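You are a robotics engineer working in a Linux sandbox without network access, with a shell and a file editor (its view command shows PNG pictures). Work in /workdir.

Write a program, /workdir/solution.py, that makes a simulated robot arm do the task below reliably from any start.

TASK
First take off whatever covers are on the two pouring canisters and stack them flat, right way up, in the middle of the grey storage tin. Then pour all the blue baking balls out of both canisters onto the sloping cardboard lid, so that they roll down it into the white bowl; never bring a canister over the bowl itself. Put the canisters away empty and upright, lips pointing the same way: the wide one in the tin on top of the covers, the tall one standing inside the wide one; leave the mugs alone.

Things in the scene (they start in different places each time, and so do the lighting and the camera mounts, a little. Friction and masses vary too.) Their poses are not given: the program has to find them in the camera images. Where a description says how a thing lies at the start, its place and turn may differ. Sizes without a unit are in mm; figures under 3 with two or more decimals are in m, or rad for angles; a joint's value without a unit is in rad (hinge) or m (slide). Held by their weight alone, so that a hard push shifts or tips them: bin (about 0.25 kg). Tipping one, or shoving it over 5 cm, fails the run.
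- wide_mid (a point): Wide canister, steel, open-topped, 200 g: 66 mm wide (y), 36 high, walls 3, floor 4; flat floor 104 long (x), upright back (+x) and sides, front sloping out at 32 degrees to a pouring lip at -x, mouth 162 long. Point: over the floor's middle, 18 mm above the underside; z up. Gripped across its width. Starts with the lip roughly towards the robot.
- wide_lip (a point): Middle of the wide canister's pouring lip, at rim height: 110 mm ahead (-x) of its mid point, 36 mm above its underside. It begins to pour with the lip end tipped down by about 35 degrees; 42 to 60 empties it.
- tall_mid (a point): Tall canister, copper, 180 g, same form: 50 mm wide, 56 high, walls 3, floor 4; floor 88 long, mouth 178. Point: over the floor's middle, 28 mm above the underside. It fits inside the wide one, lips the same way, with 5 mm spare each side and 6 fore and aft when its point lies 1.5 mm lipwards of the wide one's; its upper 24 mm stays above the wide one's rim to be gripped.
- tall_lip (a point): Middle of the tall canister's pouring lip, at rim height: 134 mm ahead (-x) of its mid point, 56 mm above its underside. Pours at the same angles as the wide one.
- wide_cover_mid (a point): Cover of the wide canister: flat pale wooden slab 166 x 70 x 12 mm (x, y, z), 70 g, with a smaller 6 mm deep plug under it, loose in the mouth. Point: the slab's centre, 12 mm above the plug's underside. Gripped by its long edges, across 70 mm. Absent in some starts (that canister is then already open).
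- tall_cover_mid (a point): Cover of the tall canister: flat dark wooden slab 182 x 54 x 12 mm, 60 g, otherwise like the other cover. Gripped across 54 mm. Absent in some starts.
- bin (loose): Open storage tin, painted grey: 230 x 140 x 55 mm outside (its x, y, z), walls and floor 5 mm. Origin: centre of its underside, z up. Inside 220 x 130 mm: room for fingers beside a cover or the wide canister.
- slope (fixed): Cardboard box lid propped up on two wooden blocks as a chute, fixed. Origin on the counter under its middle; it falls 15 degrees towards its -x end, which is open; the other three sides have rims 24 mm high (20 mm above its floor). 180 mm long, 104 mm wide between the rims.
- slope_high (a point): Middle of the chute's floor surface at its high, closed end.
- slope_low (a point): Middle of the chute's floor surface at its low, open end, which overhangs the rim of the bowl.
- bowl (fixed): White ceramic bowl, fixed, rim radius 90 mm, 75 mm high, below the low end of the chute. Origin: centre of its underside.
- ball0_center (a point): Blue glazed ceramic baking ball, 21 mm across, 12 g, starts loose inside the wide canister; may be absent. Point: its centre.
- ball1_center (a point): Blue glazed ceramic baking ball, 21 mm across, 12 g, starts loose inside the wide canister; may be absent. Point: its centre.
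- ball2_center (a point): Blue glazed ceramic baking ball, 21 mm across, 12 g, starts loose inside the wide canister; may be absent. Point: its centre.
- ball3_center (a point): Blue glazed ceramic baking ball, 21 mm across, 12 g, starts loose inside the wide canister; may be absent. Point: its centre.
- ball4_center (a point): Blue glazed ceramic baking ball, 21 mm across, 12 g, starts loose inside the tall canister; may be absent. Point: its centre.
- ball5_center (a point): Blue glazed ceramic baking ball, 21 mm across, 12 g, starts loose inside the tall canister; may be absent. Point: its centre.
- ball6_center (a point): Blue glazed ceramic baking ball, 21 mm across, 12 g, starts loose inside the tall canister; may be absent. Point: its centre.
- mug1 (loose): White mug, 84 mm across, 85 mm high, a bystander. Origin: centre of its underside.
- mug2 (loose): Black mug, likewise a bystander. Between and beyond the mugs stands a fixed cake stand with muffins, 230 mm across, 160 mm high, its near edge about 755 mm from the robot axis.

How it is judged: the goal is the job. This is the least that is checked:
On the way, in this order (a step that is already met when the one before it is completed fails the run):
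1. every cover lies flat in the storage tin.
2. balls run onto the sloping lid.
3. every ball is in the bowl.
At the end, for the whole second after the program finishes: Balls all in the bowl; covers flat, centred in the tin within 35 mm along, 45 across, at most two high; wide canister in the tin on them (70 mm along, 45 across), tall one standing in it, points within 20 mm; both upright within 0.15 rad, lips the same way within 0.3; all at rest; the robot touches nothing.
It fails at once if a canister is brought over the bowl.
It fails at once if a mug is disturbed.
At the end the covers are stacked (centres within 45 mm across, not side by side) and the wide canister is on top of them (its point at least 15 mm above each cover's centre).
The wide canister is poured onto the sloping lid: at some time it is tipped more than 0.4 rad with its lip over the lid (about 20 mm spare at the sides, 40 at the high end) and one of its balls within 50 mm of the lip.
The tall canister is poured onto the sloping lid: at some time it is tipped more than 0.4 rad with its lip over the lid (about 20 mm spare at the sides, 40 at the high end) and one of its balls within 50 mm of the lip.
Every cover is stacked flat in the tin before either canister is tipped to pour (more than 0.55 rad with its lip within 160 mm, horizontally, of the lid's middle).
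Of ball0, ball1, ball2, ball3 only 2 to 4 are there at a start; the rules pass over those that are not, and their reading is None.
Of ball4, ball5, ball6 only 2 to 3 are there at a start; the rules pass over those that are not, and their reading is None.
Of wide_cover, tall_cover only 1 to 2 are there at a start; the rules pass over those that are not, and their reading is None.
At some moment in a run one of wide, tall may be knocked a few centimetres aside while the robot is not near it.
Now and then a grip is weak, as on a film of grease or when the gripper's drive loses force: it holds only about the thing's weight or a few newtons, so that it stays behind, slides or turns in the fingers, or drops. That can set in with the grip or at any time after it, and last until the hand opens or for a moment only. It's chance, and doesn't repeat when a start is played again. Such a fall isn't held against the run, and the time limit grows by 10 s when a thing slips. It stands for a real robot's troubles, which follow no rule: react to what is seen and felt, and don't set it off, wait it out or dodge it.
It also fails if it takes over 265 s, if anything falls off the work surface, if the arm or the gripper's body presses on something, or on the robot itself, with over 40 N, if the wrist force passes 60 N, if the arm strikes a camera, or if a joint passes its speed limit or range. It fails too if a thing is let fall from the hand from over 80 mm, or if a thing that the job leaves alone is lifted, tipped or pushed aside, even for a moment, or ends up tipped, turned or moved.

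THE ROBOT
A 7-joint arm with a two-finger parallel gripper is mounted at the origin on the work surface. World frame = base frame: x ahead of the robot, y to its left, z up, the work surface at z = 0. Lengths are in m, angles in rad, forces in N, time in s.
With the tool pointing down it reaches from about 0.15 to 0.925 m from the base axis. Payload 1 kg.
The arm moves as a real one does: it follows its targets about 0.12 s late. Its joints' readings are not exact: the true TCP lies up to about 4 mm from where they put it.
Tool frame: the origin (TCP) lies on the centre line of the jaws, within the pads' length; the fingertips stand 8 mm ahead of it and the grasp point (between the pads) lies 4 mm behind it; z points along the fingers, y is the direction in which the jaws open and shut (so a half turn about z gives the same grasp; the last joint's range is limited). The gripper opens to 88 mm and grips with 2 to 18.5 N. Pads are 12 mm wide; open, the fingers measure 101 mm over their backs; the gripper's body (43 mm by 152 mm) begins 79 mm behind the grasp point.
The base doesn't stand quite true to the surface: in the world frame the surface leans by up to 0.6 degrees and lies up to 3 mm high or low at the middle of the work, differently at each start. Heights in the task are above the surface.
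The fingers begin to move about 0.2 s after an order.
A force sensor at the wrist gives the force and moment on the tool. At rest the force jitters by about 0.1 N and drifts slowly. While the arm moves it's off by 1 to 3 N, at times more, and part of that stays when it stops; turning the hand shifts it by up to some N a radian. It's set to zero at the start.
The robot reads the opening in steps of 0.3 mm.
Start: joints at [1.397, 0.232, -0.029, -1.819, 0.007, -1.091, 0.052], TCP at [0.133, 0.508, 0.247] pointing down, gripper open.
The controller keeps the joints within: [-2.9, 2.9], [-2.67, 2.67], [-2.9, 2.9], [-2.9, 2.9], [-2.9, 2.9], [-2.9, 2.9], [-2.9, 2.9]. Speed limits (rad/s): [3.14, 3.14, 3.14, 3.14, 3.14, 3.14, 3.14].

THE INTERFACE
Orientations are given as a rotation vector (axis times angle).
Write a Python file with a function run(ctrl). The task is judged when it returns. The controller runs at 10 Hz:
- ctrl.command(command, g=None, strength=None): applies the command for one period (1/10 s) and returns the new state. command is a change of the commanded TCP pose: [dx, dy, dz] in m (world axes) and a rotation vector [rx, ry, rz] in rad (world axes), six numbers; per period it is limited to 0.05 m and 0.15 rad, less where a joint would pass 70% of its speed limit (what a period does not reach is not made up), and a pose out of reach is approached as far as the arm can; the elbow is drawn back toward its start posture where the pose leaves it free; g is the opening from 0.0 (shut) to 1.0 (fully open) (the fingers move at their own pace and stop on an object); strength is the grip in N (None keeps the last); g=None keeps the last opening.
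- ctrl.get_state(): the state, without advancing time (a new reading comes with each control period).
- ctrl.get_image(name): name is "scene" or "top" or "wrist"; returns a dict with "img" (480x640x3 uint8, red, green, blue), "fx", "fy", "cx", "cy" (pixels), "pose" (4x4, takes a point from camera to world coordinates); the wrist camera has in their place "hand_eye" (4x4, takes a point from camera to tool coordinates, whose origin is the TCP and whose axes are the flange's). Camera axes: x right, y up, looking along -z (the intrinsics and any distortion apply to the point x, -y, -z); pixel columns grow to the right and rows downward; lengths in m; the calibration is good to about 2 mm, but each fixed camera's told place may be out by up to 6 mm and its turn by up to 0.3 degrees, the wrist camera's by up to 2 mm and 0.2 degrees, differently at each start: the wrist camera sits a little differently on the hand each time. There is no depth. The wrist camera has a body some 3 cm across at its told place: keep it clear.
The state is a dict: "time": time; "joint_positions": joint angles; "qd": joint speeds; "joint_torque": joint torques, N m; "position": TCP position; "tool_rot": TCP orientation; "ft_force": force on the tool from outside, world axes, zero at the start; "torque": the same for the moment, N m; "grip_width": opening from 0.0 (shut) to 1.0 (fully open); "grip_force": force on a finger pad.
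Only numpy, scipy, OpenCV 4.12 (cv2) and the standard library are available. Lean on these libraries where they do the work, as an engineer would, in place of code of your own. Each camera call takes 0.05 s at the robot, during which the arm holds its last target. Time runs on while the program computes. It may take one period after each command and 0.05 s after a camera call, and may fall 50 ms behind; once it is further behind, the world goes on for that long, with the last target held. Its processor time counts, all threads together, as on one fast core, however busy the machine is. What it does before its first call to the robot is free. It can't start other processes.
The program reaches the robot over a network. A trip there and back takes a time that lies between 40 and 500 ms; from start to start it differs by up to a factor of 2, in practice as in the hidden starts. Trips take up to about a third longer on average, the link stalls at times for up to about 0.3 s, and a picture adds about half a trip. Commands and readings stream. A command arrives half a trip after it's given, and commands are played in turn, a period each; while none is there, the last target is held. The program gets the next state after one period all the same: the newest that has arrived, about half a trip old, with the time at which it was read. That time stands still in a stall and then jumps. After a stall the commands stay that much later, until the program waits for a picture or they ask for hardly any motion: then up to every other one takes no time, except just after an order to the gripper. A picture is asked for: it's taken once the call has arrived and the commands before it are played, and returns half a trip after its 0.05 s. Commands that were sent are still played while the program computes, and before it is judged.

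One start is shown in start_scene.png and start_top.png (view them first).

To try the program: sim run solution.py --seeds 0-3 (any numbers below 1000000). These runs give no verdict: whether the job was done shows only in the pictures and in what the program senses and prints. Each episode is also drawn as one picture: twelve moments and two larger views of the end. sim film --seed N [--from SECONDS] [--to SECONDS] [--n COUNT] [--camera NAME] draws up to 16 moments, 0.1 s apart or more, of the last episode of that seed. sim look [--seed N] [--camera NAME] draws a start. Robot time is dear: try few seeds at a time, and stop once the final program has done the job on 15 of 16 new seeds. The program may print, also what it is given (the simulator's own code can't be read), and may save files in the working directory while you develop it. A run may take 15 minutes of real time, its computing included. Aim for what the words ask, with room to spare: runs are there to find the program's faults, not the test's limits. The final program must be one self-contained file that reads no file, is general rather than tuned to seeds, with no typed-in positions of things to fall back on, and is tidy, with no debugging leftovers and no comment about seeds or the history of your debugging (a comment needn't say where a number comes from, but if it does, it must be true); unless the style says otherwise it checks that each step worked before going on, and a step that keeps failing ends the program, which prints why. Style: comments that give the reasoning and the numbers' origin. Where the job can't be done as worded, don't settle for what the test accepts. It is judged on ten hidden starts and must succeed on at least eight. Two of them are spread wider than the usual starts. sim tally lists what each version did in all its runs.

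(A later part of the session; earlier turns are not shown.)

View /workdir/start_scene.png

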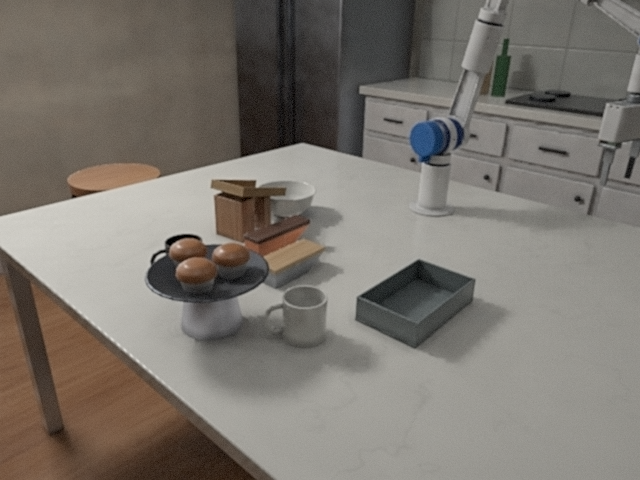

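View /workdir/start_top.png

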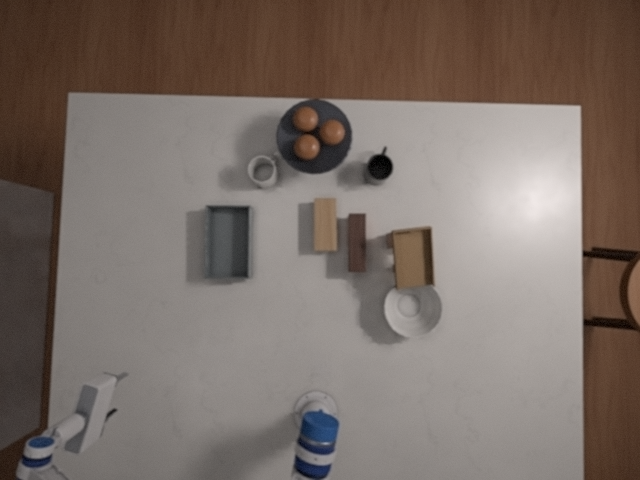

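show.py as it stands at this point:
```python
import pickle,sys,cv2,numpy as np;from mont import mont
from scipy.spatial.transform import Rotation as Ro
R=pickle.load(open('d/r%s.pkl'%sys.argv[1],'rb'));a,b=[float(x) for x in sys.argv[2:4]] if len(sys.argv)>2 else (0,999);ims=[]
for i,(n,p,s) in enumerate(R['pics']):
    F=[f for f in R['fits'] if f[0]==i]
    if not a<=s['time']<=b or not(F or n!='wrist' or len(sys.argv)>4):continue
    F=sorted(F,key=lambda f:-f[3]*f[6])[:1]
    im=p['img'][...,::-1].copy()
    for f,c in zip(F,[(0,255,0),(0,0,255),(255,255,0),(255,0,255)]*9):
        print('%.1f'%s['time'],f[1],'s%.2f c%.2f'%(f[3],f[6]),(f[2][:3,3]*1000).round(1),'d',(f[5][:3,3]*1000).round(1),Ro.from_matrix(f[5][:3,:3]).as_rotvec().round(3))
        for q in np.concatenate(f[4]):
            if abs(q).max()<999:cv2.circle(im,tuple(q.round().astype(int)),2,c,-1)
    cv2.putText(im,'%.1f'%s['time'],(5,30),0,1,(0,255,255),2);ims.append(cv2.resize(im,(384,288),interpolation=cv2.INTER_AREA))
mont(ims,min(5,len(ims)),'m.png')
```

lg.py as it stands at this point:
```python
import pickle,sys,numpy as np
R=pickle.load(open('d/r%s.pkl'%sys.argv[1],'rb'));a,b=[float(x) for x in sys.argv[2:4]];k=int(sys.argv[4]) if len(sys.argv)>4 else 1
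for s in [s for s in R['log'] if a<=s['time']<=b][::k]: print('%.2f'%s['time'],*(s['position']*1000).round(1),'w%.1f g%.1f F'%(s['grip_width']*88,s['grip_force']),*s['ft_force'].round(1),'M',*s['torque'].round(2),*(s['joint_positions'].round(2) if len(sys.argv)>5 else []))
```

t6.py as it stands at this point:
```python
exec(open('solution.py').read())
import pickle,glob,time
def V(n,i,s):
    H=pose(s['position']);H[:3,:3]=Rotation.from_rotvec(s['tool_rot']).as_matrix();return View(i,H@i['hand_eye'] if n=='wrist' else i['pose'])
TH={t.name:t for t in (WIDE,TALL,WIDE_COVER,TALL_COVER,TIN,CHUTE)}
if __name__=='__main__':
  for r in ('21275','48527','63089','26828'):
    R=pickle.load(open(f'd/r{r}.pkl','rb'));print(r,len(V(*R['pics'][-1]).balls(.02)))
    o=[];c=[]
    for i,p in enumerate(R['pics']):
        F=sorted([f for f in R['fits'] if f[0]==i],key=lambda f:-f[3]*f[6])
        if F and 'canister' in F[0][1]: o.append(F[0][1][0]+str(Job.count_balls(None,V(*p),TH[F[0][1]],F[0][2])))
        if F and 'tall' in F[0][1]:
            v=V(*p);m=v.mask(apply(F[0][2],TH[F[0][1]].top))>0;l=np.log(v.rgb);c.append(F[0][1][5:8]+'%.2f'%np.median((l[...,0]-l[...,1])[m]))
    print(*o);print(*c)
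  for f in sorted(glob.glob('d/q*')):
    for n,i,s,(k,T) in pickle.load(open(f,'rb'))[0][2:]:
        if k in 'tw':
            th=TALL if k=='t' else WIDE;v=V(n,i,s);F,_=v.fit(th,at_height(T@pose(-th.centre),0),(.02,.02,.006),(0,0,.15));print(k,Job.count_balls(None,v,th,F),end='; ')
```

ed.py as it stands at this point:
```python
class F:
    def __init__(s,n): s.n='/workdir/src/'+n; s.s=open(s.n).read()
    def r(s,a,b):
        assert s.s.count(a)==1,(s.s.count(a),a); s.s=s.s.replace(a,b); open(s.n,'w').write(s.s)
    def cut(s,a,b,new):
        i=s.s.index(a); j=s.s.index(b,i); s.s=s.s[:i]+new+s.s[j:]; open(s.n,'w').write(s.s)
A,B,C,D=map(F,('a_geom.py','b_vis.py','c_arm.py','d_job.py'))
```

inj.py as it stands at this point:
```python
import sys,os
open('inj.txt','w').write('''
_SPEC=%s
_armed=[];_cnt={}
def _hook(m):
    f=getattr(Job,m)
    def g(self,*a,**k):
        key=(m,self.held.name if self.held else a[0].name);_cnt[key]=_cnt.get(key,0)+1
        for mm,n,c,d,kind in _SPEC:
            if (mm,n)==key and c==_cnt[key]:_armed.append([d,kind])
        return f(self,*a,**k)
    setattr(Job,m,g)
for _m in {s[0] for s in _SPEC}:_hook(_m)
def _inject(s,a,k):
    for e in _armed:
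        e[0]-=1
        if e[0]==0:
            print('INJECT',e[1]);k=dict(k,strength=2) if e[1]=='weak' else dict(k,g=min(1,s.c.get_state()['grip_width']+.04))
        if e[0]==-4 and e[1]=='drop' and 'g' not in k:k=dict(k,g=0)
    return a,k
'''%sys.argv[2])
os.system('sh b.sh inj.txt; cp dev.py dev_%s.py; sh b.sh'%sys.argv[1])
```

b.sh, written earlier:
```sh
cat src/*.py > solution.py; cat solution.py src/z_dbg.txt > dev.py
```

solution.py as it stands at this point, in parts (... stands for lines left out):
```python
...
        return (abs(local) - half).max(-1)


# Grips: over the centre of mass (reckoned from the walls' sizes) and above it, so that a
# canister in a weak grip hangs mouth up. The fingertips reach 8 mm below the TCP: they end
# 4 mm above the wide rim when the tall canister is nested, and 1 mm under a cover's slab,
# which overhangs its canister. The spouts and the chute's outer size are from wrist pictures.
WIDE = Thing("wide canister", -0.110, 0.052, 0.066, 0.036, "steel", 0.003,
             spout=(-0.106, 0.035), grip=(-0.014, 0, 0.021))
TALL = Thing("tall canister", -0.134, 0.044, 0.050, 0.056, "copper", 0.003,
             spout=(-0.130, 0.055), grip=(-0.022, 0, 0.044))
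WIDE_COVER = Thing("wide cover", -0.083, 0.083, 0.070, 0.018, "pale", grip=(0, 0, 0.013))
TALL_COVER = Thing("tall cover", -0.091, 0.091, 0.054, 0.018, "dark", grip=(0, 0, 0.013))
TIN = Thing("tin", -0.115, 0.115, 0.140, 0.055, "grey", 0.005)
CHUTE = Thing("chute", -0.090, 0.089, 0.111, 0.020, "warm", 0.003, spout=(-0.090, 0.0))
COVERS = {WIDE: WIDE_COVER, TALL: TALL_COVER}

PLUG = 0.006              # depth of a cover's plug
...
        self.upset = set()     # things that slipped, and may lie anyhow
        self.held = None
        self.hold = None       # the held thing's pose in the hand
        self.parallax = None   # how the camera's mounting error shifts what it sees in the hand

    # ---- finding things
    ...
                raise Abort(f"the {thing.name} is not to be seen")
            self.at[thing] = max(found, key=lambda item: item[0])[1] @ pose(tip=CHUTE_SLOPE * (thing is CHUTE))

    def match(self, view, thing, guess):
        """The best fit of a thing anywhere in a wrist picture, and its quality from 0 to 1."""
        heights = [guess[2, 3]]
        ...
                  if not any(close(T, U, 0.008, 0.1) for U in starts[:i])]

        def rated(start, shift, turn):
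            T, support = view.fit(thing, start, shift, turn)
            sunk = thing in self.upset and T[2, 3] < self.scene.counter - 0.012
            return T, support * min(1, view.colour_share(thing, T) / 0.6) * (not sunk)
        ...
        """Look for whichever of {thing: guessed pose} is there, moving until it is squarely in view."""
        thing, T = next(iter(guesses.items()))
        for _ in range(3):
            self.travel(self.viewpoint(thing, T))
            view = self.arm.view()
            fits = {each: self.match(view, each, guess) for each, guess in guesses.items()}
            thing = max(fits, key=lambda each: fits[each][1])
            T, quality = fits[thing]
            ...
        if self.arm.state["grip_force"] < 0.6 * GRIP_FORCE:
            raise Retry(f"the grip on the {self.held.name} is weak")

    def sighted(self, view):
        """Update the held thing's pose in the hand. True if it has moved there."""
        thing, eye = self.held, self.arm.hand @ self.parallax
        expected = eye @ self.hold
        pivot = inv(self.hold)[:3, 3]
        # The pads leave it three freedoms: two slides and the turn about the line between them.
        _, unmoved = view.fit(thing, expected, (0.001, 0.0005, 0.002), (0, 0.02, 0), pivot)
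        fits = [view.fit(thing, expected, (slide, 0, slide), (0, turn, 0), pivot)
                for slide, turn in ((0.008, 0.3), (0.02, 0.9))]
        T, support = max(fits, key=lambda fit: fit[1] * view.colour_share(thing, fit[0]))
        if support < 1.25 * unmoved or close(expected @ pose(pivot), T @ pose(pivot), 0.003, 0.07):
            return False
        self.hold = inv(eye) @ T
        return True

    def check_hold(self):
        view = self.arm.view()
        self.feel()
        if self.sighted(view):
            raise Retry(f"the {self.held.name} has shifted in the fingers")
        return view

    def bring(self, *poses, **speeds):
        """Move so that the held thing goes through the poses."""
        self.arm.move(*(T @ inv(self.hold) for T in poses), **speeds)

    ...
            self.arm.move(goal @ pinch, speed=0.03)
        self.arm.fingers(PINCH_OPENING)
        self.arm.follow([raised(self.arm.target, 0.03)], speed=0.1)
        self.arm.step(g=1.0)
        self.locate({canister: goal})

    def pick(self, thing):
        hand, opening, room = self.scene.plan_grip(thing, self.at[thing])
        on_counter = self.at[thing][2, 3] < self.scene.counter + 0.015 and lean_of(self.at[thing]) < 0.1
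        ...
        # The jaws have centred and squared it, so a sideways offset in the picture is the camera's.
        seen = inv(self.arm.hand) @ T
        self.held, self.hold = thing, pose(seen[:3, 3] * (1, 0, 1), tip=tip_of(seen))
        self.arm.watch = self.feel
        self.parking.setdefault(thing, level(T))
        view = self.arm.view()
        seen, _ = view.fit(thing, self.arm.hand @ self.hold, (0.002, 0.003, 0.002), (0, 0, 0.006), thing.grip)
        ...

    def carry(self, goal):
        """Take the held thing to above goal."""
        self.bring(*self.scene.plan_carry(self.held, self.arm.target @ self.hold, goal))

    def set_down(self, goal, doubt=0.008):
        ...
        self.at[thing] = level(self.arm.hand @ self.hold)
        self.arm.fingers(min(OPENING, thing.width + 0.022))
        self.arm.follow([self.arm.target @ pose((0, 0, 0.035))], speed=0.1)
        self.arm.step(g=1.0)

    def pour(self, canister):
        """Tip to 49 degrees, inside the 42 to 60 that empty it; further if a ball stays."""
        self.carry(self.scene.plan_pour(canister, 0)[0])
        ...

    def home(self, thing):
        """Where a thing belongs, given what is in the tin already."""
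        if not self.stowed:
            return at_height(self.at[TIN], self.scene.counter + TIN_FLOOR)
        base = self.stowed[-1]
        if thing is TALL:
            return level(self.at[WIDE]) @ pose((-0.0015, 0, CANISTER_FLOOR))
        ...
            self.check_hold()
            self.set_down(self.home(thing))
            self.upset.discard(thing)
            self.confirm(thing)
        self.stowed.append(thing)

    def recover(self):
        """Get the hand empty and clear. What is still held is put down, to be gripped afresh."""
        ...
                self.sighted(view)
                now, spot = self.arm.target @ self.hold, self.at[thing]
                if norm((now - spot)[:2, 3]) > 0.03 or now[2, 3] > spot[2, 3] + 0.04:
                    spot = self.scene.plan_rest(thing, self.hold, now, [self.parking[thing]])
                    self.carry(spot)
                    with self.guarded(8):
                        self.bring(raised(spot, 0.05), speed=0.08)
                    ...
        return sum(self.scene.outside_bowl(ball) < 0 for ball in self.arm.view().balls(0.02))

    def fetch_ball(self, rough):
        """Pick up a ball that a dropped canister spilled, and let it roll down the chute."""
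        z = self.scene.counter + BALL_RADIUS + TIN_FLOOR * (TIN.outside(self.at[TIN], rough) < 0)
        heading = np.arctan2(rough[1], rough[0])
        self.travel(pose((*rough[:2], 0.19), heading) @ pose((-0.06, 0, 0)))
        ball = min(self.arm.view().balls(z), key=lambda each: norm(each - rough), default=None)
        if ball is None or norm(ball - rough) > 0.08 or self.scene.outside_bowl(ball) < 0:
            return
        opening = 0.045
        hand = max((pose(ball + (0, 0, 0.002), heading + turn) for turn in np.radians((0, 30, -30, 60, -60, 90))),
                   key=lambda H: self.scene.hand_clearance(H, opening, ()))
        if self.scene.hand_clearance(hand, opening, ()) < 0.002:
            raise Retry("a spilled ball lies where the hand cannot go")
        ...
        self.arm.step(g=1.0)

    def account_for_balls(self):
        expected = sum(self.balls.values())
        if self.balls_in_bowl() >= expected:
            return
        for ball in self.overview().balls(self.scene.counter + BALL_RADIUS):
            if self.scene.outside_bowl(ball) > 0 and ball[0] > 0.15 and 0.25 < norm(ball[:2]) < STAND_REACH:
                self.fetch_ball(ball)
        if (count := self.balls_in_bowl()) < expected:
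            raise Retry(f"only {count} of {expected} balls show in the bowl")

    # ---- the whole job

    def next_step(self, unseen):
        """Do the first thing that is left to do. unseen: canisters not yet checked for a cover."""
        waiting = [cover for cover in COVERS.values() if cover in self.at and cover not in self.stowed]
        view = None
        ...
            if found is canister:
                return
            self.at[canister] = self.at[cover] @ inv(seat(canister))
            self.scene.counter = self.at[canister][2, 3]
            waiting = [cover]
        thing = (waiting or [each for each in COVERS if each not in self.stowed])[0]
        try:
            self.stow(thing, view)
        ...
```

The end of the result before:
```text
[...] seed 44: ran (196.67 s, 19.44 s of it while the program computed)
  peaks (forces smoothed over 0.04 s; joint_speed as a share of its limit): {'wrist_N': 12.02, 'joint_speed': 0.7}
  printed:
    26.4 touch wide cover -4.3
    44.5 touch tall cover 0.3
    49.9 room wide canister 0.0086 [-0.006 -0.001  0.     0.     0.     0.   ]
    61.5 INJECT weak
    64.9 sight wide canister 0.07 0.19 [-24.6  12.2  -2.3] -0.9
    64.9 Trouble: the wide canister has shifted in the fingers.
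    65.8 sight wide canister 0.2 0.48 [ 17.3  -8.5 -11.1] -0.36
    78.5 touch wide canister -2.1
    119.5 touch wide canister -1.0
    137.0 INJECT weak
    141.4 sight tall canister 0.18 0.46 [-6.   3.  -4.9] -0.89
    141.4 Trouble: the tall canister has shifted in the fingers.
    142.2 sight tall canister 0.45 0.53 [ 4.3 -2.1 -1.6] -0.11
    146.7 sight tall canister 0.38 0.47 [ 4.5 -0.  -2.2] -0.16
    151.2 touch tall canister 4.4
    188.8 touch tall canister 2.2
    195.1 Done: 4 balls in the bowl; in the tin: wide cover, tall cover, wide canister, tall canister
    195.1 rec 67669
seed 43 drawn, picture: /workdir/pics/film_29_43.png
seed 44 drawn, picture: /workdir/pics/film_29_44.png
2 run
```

```bash
cd /workdir; python3 show.py 54421 37 86; cp m.png a.png; python3 show.py 48527 134 149 all;  python3 -c "
import cv2,numpy as np
L=[cv2.imread('a.png'),cv2.imread('m.png'),cv2.imread('pics/film_27_1.png')[675:],cv2.imread('pics/film_29_43.png')[675:]]
cv2.imwrite('m.png',np.vstack([np.pad(i,((0,0),(0,1920-i.shape[1]),(0,0))) for i in L]))"; python3 lg.py 48527 119 128 3;  python3 lg.py 48527 135.5 138 2
```

View /workdir/m.png

```text
38.2 tall cover s0.62 c0.95 [513.6 100.8 100.7] d [ 0.   0.  -5.6] [ 0.    -0.005  0.   ]
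40.9 tall cover s0.67 c0.98 [564.7   0.  100.7] d [-0.  -0.1  0.1] [-0.    -0.002  0.   ]
51.2 tall cover s0.81 c1.00 [5.639e+02 5.000e-01 4.990e+01] d [-1.3  1.8  2.8] [0.    0.    0.006]
57.6 tall cover s0.60 c0.97 [563.6   2.   50. ] d [-0.1  1.2  0.1] [ 0.    -0.    -0.006]
59.0 tall cover s0.61 c0.97 [564.    2.5  66.7] d [ 0.5  0.3 -1.2] [-0.    -0.019  0.   ]
61.0 wide cover s0.74 c1.00 [464.2 201.3   8.6] d [1.6 1.8 3.1] [0.    0.    0.008]
62.8 tall cover s0.62 c0.97 [463.5 200.9 103.5] d [ 0.7 -0.  -1.9] [-0.    -0.046  0.   ]
70.9 tall cover s0.64 c0.99 [461.1 205.2  23.9] d [-2.3  5.5  2.3] [0.    0.    0.004]
74.2 tall cover s0.66 c0.99 [473.2 209.8  49.5] d [ 0.3  0.1 -0.4] [0.    0.    0.028]
77.1 tall cover s0.67 c0.99 [473.6 210.8  51.4] d [0.6 0.9 1.8] [ 0.     0.    -0.001]
140.2 tall canister s0.78 c0.92 [ 460.2 -329.2   45.2] d [-0.   2.2 -2.8] [ 0.     0.    -0.005]
119.08 643.3 288.4 213.2 w49.9 g18.5 F -0.9 -0.1 -1.8 M 0.0 0.03 -0.01
119.22 642.8 288.2 205.2 w49.9 g18.5 F -0.8 0.5 -1.9 M 0.01 0.04 -0.0
119.68 642.8 287.9 186.7 w49.9 g18.5 F -0.7 0.1 -2.0 M -0.01 0.06 0.0
119.97 642.8 288.0 189.3 w49.9 g18.5 F -0.6 0.0 -1.8 M 0.01 0.11 -0.01
120.28 642.6 288.0 194.2 w49.9 g18.5 F -1.0 0.4 -2.5 M -0.0 0.18 0.0
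120.58 641.6 288.0 197.4 w49.9 g18.5 F -1.1 0.0 -2.3 M 0.01 0.23 -0.02
120.88 640.1 288.0 200.8 w49.9 g18.5 F -1.3 0.6 -2.4 M 0.02 0.29 -0.01
121.17 638.0 288.0 205.7 w49.9 g18.5 F -1.0 -0.2 -2.0 M 0.02 0.32 0.01
121.47 635.2 288.1 209.9 w49.9 g18.5 F -0.9 -0.1 -2.4 M 0.01 0.39 -0.01
121.78 631.8 288.3 214.0 w49.9 g18.5 F -0.7 0.4 -2.1 M 0.02 0.42 0.0
122.08 627.9 288.6 219.6 w49.9 g18.5 F -1.3 -0.1 -2.5 M 0.01 0.46 -0.01
122.38 623.3 289.0 223.0 w49.9 g18.5 F -1.5 0.1 -2.2 M 0.03 0.49 -0.0
122.67 618.3 289.5 225.5 w49.9 g18.5 F -1.3 0.3 -2.8 M 0.02 0.53 -0.01
122.97 613.8 290.0 227.5 w49.9 g18.5 F -0.9 -0.4 -2.2 M 0.01 0.55 -0.01
123.28 612.6 289.2 227.5 w49.9 g18.5 F -1.2 0.2 -2.3 M 0.02 0.56 -0.0
123.58 612.7 288.1 227.1 w49.9 g18.5 F -1.3 0.2 -2.3 M 0.01 0.56 -0.01
123.88 613.0 288.8 227.4 w49.9 g18.5 F -1.3 -0.0 -2.5 M 0.02 0.56 -0.03
124.17 613.0 288.8 227.4 w49.9 g18.5 F -1.2 0.0 -2.3 M 0.02 0.55 -0.0
125.00 613.7 288.1 226.7 w49.9 g18.5 F -1.4 -0.2 -2.8 M 0.02 0.56 -0.02
125.30 618.7 288.2 223.3 w49.9 g18.5 F -1.2 -0.3 -2.4 M 0.02 0.52 -0.0
125.61 626.6 287.5 218.5 w49.9 g18.5 F -1.4 -0.1 -2.2 M 0.02 0.46 -0.01
125.90 632.8 287.1 212.8 w49.9 g18.5 F -1.9 -0.3 -2.6 M 0.03 0.39 -0.0
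126.21 637.9 286.9 207.8 w49.9 g18.5 F -0.9 -0.1 -1.4 M 0.03 0.31 -0.01
126.50 641.1 286.9 201.3 w49.9 g18.5 F -1.2 -0.2 -1.7 M 0.02 0.24 -0.01
126.81 643.0 287.0 195.2 w49.9 g18.5 F -1.0 0.0 -1.6 M 0.0 0.15 -0.0
127.10 643.4 286.9 191.2 w49.9 g18.5 F -1.0 0.3 -2.2 M 0.01 0.05 0.0
127.40 643.2 287.1 202.9 w49.9 g18.5 F -0.9 0.7 -1.7 M 0.01 0.02 -0.0
127.70 642.5 288.0 215.7 w49.9 g18.5 F -0.7 0.3 -1.5 M 0.01 0.02 0.0
135.59 438.7 -336.0 97.7 w49.9 g18.5 F -0.8 -0.1 -2.0 M -0.01 0.02 -0.01
135.80 438.7 -336.1 94.8 w49.9 g18.5 F -0.7 -0.1 -1.8 M -0.01 0.03 -0.01
135.99 438.8 -336.1 94.5 w49.9 g18.5 F -0.8 -0.1 -1.9 M 0.01 0.01 -0.02
136.19 438.7 -336.1 94.2 w49.9 g18.5 F -0.9 0.1 -1.9 M -0.0 0.02 0.01
136.39 438.7 -336.1 93.8 w49.9 g18.5 F -0.7 0.3 -1.7 M 0.01 0.01 0.0
136.59 438.9 -336.2 93.3 w49.9 g18.5 F -0.7 -0.0 -1.4 M 0.01 0.0 0.0
136.79 439.2 -336.6 92.6 w49.9 g18.5 F -1.6 0.4 2.0 M 0.17 -0.05 0.04
136.99 439.2 -336.9 91.8 w49.9 g18.5 F -1.5 -0.2 2.8 M 0.11 -0.07 0.02
137.19 439.3 -336.9 91.8 w49.9 g18.5 F -1.4 -0.2 2.7 M 0.05 -0.08 0.0
137.39 439.5 -336.6 92.1 w49.9 g18.5 F -0.6 -0.5 1.0 M -0.04 -0.12 -0.03
137.59 439.4 -336.1 92.2 w49.9 g0.8 F -0.5 -0.1 0.0 M -0.04 -0.05 -0.0
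137.79 439.1 -336.0 92.4 w70.8 g0.0 F -0.9 -0.1 0.2 M 0.01 -0.01 -0.0
137.99 439.2 -336.3 92.8 w71.8 g0.0 F -0.6 -0.3 0.2 M -0.0 -0.01 -0.01
```

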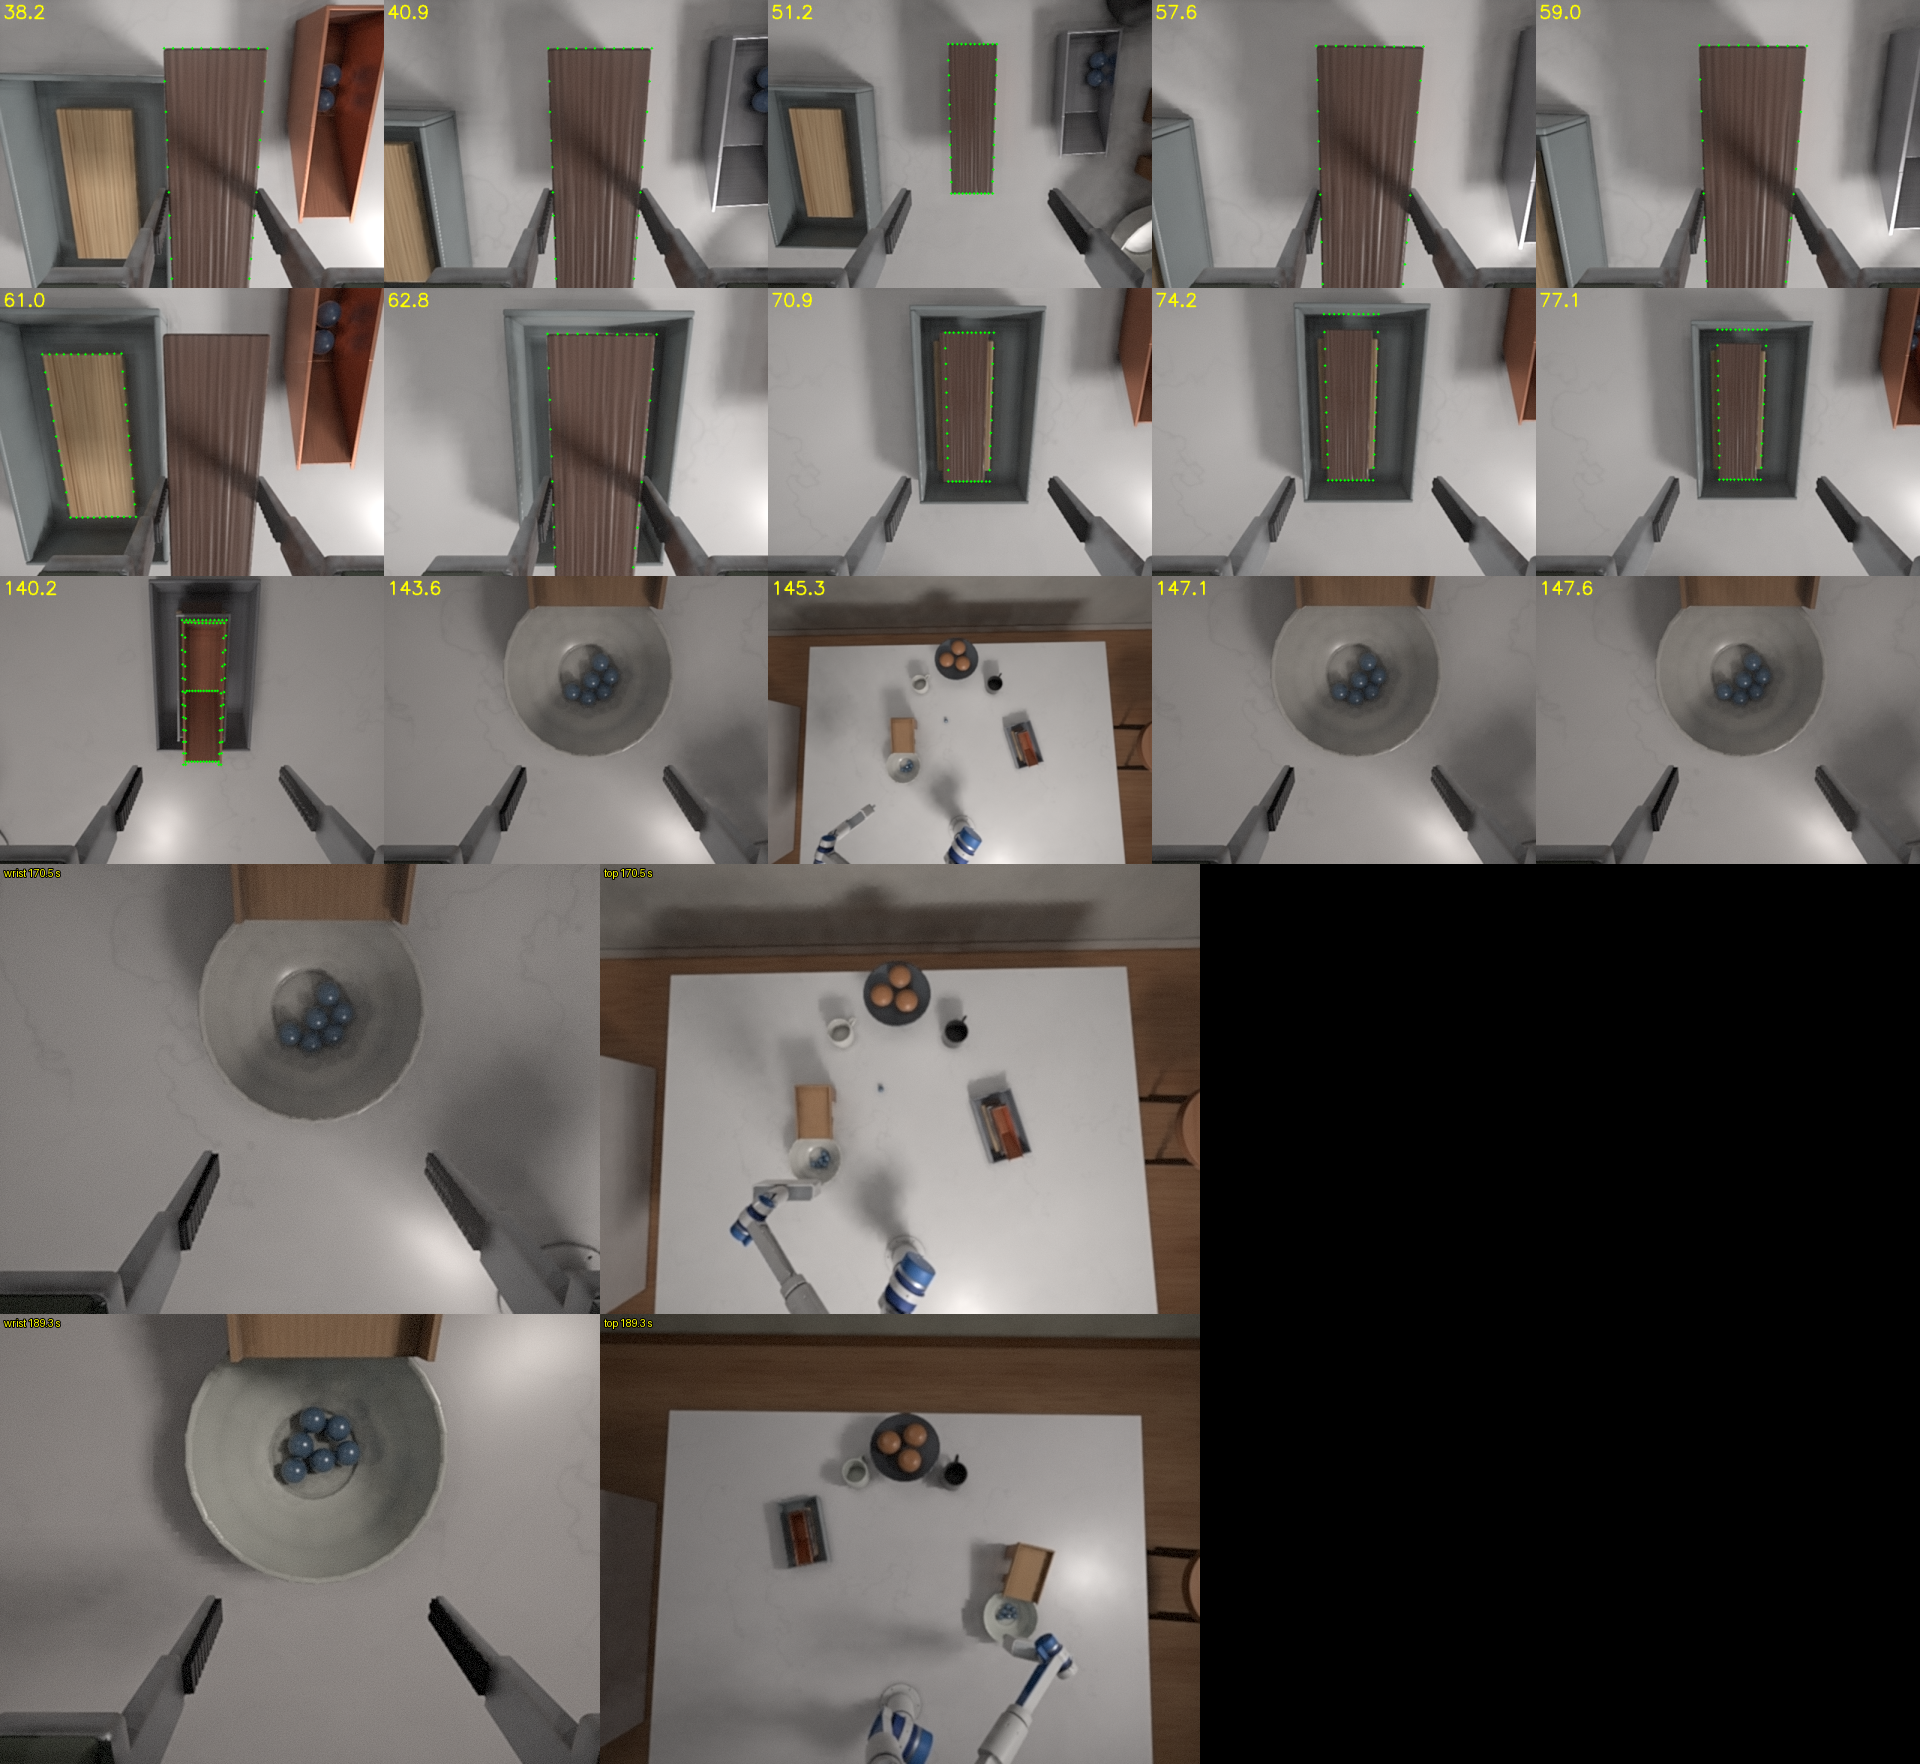

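```bash
cd /workdir; cat > t8.py <<'E'
from t6 import *
def rel(v):
    log=np.log(cv2.GaussianBlur(v.rgb,(0,0),.8));some=log[::4,::4].reshape(-1,3);lo,hi=np.percentile(some[:,2],(65,92))
    return log-np.median(some[(some[:,2]>=lo)&(some[:,2]<=hi)],0)
for f in glob.glob('d/r*'):
    R=pickle.load(open(f,'rb'));c={};M={}
    for i,p in enumerate(R['pics']):
        F=sorted([f for f in R['fits'] if f[0]==i],key=lambda f:-f[3]*f[6]);s=p[2]
        Rm=Rotation.from_rotvec(s['tool_rot']).as_matrix()
        if Rm[2,2]<-.9995 and s['position'][2]>.11:M.setdefault(round(s['grip_width']*88),[]).append(-Rm[:,1]@s['torque']*1000)
        if F and 'cover' in F[0][1]:
            v=V(*p);l=rel(v)[v.mask(apply(F[0][2],TH[F[0][1]].top))>0];c.setdefault(F[0][1][0],[]).append(np.median(l[:,1]-l[:,2]))
    print(f,{k:(round(float(min(v)),2),round(float(max(v)),2)) for k,v in c.items()},{k:[int(x) for x in v] if k<70 else int(np.mean(v)) for k,v in M.items() if k in(50,66,88)})
R=pickle.load(open('d/r48527.pkl','rb'));v=V(*[p for p in R['pics'] if p[0]=='top'][1]);l=rel(v)[235:246,292:303];np.set_printoptions(linewidth=150,suppress=True);print((l[...,2]-l[...,0]).round(2));print((l[...,2]-l[...,1]).max())
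E
python3 t8.py
```

```text
d/r54421.pkl {'w': (0.16, 0.21), 't': (0.06, 0.08)} {88: 0}
d/r67669.pkl {'w': (0.12, 0.18), 't': (0.09, 0.12)} {88: 0, 66: [30, 27, 11, 20, 11], 50: [11, 12, 13, 14, 11]}
d/r2275.pkl {'w': (0.18, 0.19)} {88: 1, 66: [44, 33, 16, 27], 50: [35, 31, 30, 35]}
d/r48833.pkl {'w': (0.18, 0.19)} {88: -1, 66: [12, 16, -7, -4, 1, 2], 50: [5, 7, -12, -10, 3]}
d/r63089.pkl {'w': (0.18, 0.19)} {88: 0, 66: [16, 13, 2], 50: [30, 12, 13, 21]}
d/r48527.pkl {'w': (0.19, 0.2), 't': (0.05, 0.08)} {88: 3, 66: [36, 23, 11, 20], 50: [32, 20, 17, 18]}
d/r8273.pkl {'w': (0.18, 0.19), 't': (0.0, 0.2)} {88: 4}
d/r21275.pkl {'w': (0.12, 0.12), 't': (0.07, 0.09)} {88: -34, 66: [-5, -22, -12]}
d/r26828.pkl {'w': (0.21, 0.22), 't': (0.1, 0.1)} {88: -1, 66: [28, 19, 14], 50: [14, 21, 17, 23]}
[[ 0.    0.    0.    0.01  0.01  0.01  0.01  0.01  0.    0.   -0.  ]
 [ 0.01  0.01  0.01  0.02  0.02  0.02  0.02  0.01  0.01  0.   -0.  ]
 [ 0.01  0.02  0.03  0.04  0.04  0.04  0.03  0.02  0.01  0.01  0.  ]
 [ 0.02  0.03  0.05  0.07  0.08  0.07  0.05  0.04  0.02  0.01  0.  ]
 [ 0.03  0.05  0.08  0.11  0.12  0.11  0.08  0.05  0.03  0.02  0.01]
 [ 0.03  0.06  0.1   0.13  0.15  0.13  0.1   0.07  0.04  0.02  0.01]
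 [ 0.03  0.06  0.1   0.13  0.14  0.13  0.11  0.08  0.05  0.03  0.01]
 [ 0.03  0.06  0.09  0.11  0.12  0.11  0.1   0.07  0.04  0.03  0.01]
 [ 0.03  0.04  0.07  0.09  0.09  0.09  0.08  0.06  0.04  0.02  0.01]
 [ 0.02  0.03  0.05  0.06  0.07  0.06  0.05  0.04  0.03  0.02  0.01]
 [ 0.01  0.02  0.03  0.04  0.04  0.04  0.04  0.03  0.02  0.01  0.01]]
0.075849056
```

```bash
cd /workdir; python3 - <<'E'
from ed import *
A.r("(-0.014, 0, 0.021)","(-0.010, 0, 0.021)");A.r("(-0.022, 0, 0.044)","(-0.014, 0, 0.044)");A.r("(reckoned from the walls' sizes)","(from the wrist sensor's moment)")
A.r("COVERS = {WIDE: WIDE_COVER, TALL: TALL_COVER}","""# In stacking order: with the broader cover on top, no second pair of edges shows beside it.
COVERS = {TALL: TALL_COVER, WIDE: WIDE_COVER}""")
D.r("[each for each in COVERS if each not in self.stowed]","[each for each in (WIDE, TALL) if each not in self.stowed]")
D.r("""            self.scene.counter = self.at[canister][2, 3]
""","""            if not self.stowed:
                self.scene.counter = self.at[canister][2, 3]
""")
B.r("    def scan",'''    def blue_specks(self, z):
        """Possible balls in a top picture, the likeliest first. There, 7 pixels across, they are barely blue."""
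        blue = np.log(self.rgb[..., 2] / self.rgb[..., 0])
        blobs = cv2.GaussianBlur(blue, (0, 0), 1.5) - cv2.GaussianBlur(blue, (0, 0), 5)
        ring = cv2.erode(cv2.GaussianBlur(blue, (0, 0), 1.5), np.ones((15, 15)))
        # Next to anything brown, plain counter would pass for blue.
        plain = ring > np.percentile(blue, 70) - 0.08
        rows, cols = np.nonzero((blobs == cv2.dilate(blobs, np.ones((7, 7)))) & (blobs > 0.035) & plain)
        return [self.on_plane(pixel, z) for pixel in np.c_[cols, rows][np.argsort(-blobs[rows, cols])]]

    def scan''')
D.cut("        expected = sum(self.balls","    # ---- the whole",'''        expected = sum(self.balls.values())
        missing = expected - self.balls_in_bowl()
        if missing <= 0:
            return
        specks = [p for p in self.overview().blue_specks(self.scene.counter + BALL_RADIUS)
                  if self.scene.outside_bowl(p) > 0 and p[0] > 0.15 and 0.25 < norm(p[:2]) < 0.8]
        for speck in specks[:missing + 2]:
            if missing:
                missing -= self.fetch_ball(speck)
        if (count := self.balls_in_bowl()) < expected:
            raise Retry(f"only {count} of {expected} balls show in the bowl")

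''')
D.r("""< 0:
            return
        opening = 0.045""","""< 0:
            return False
        opening = 0.045""")
D.r("""0.2)])
        self.arm.step(g=1.0)
""","""0.2)])
        self.arm.step(g=1.0)
        return True
""")
D.r('and let it roll down the chute."""','and let it roll down the chute.\n\n        Returns False if a closer look shows no ball there.\n        """')
# two views for upset things
D.r("def match(self, view, thing, guess):","def match(self, view, thing, guess, also=()):")
D.r("view.fit(thing, start, shift, turn)","view.fit(thing, start, shift, turn, also=also)")
D.r("""            self.travel(self.viewpoint(thing, T))
            view = self.arm.view()
            fits = {each: self.match(view, each, guess) for""","""            also = []
            if thing in self.upset:   # height and lean are unknown: add a view from the side
                away = -np.sign(self.at[CHUTE][1, 3])
                self.travel(self.viewpoint(thing, T) @ pose((0, 0.06 * away, 0.02)))
                also.append(self.arm.view())
            self.travel(self.viewpoint(thing, T))
            view = self.arm.view()
            fits = {each: self.match(view, each, guess, also) for""")
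D.cut("    def sighted","    def bring",'''    def sighted(self, view):
        """Update the held thing's pose in the hand from a wrist picture. False if it cannot be made out."""
        thing, eye = self.held, self.arm.hand @ self.parallax
        pivot = inv(self.hold)[:3, 3]
        _, unmoved = view.fit(thing, eye @ self.hold, (0.001, 0.0005, 0.002), (0, 0.02, 0), pivot)
        # The pads leave it three freedoms: two slides and the turn about the line between them.
        fits = [view.fit(thing, eye @ pose(tip=tip) @ self.hold, (slide, 0, slide), (0, turn, 0), pivot)
                for tip, slide, turn in ((0, 0.008, 0.3), (0.3, 0.02, 0.6), (-0.85, 0.02, 0.6))]
        T, support = max(fits, key=lambda fit: fit[1] * view.colour_share(thing, fit[0]))
        if support > 1.1 * unmoved: print("sight", thing.name, round(unmoved, 2), round(support, 2), (((inv(T) @ eye)[:3, 3] - pivot) * 1000).round(1), round(tip_of(inv(eye @ self.hold) @ T), 2))  # DBG
        # Only part of it is in view, so good fits score about 0.4 here.
        if support > max(0.25, 1.12 * unmoved):
            self.hold = inv(eye) @ T
        return max(support, unmoved) > 0.22

    def check_hold(self):
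        """A sound grip creeps by up to 0.1 rad in a pour, which is allowed for. Much more is a slip."""
        view = self.arm.view()
        self.feel()
        if not (self.sighted(view) and close(inv(self.hold), inv(self.first_hold), 0.005, 0.2)):
            raise Retry(f"the {self.held.name} has shifted in the fingers")
        return view

''')
D.r("""        self.arm.watch = self.feel
""","""        self.first_hold, self.arm.watch = self.hold, self.feel
""")
D.r("""        self.parallax = None""","""        self.first_hold = None
        self.parallax = None""")
D.r("""                    spot = self.scene.plan_rest(thing, self.hold, now, [self.parking[thing]])
""","""                    known = [self.parking[thing]]
                    if not thing.spout and self.upset == {thing}:   # a cover may as well go on to the tin
                        known.append(self.home(thing))
                    spot = self.scene.plan_rest(thing, self.hold, now, known)
""")
D.r("""            self.confirm(thing)
""","""            self.confirm(thing)
        self.upset.discard(thing)
""")
D.r("self.arm.target @ self.hold, goal))","self.arm.target @ self.hold, goal), turn_speed=0.5)")
E
sh b.sh; python3 - <<'E'
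from t6 import *
for f in glob.glob('d/r*'):
  R=pickle.load(open(f,'rb'))
  for p in R['pics']:
    if p[0]=='top':print(f,p[2]['time'],[q[:2].round(2).tolist() for q in V(*p).blue_specks(.01) if q[0]>.15 and .25<norm(q)<.8])
E
python3 inj.py a "[('carry','tall cover',1,7,'weak'),('carry','wide canister',1,12,'weak'),('pour','tall canister',1,58,'weak')]"
python3 inj.py b "[('carry','wide canister',1,9,'drop'),('carry','wide cover',1,9,'drop')]"
sim run dev_a.py --seeds 42 ; sim run dev_b.py --seeds 1
```

```text
d/r54421.pkl 0.1667 []
d/r67669.pkl 0.1167 [[0.39, 0.24], [0.62, 0.19]]
d/r2275.pkl 0.1667 []
d/r48833.pkl 0.1167 []
d/r63089.pkl 0.1583 [[0.78, -0.15]]
d/r48527.pkl 0.1333 []
d/r48527.pkl 145.35 [[0.33, 0.28], [0.31, 0.32], [0.57, 0.09]]
d/r48527.pkl 152.1167 [[0.33, 0.28], [0.31, 0.32], [0.57, 0.09]]
d/r48527.pkl 159.125 [[0.33, 0.28], [0.31, 0.32], [0.57, 0.09]]
d/r48527.pkl 165.55 [[0.33, 0.28], [0.31, 0.32], [0.57, 0.09]]
d/r8273.pkl 0.175 []
d/r8273.pkl 75.9417 [[0.51, -0.07], [0.48, -0.06]]
d/r8273.pkl 96.025 [[0.52, -0.07], [0.48, -0.06]]
d/r8273.pkl 121.0333 [[0.52, -0.07], [0.48, -0.06]]
d/r8273.pkl 145.5167 [[0.52, -0.07], [0.48, -0.06]]
d/r8273.pkl 170.1833 [[0.52, -0.07], [0.48, -0.06]]
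d/r21275.pkl 0.175 []
d/r26828.pkl 0.1583 [[0.77, -0.17]]
seed 42: ran (209.01 s, 26.1 s of it while the program computed)
  peaks (forces smoothed over 0.04 s; joint_speed as a share of its limit): {'wrist_N': 11.05, 'joint_speed': 0.29}
  printed:
    18.1 INJECT weak
    18.3 Trouble: the grip on the tall cover is weak.
    27.4 touch tall cover 1.3
    47.9 touch tall cover 4.0
    50.9 still tall cover 0.45 0.46 [ 0.7  1.1 -5.   1.1]
    69.9 touch wide cover -0.4
    72.8 still wide cover 0.84 0.84 [-0.4  1.4  2.2 -2.7]
    83.6 INJECT weak
    83.8 Trouble: the grip on the wide canister is weak.
    93.9 touch wide canister -2.2
    126.1 still wide cover 0.7 0.7 [1.6 1.4 3.4 5.6]
    133.0 touch wide canister 0.8
    135.9 still wide canister 0.81 0.81 [-0.5  0.9  1.3  1.3]
    151.4 INJECT weak
    151.6 Trouble: the grip on the tall canister is weak.
    163.6 touch tall canister -2.1
    194.3 still wide canister 0.74 0.74 [1.1 1.1 2.6 7.1]
    201.4 touch tall canister -0.8
    204.2 still tall canister 0.83 0.83 [-0.7  0.8  1.6 -2.4]
    207.3 Done: 4 balls in the bowl; in the tin: tall cover, wide cover, wide canister, tall canister
    207.3 rec 54421
seed 42 drawn, picture: /workdir/pics/film_30_42.png
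1 run
seed 1: ran (77.95 s, 14.43 s of it while the program computed)
  peaks (forces smoothed over 0.04 s; joint_speed as a share of its limit): {'wrist_N': 8.68, 'joint_speed': 0.39}
  printed:
    21.7 sight tall cover 0.56 0.62 [-10.4   0.    2.5] 0.03
    26.6 touch tall cover 1.3
    29.3 still tall cover 0.55 0.55 [-1.   2.5 -4.2  1. ]
    39.1 INJECT drop
    39.4 Trouble: the grip on the wide cover is weak.
    39.7 sight wide cover 0.1 0.13 [-13.7  -0.    5.8] 0.83
    54.3 room wide cover -0.0094 [ 0.028 -0.01   0.     0.     0.     0.   ]
    54.3 Trouble: there is no room for the hand at the wide cover.
    60.5 room wide cover -0.0095 [ 0.028 -0.01   0.     0.     0.     0.   ]
    60.5 Trouble: there is no room for the hand at the wide cover.
    66.5 room wide cover -0.0094 [ 0.028 -0.01   0.     0.     0.     0.   ]
    66.5 Trouble: there is no room for the hand at the wide cover.
    72.6 room wide cover -0.0095 [ 0.028 -0.01   0.     0.     0.     0.   ]
    72.6 Trouble: there is no room for the hand at the wide cover.
    76.6 Stopping: it keeps going wrong: there is no room for the hand at the wide cover.
    76.6 rec 48527
seed 1 drawn, picture: /workdir/pics/film_31_1.png
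1 run
```

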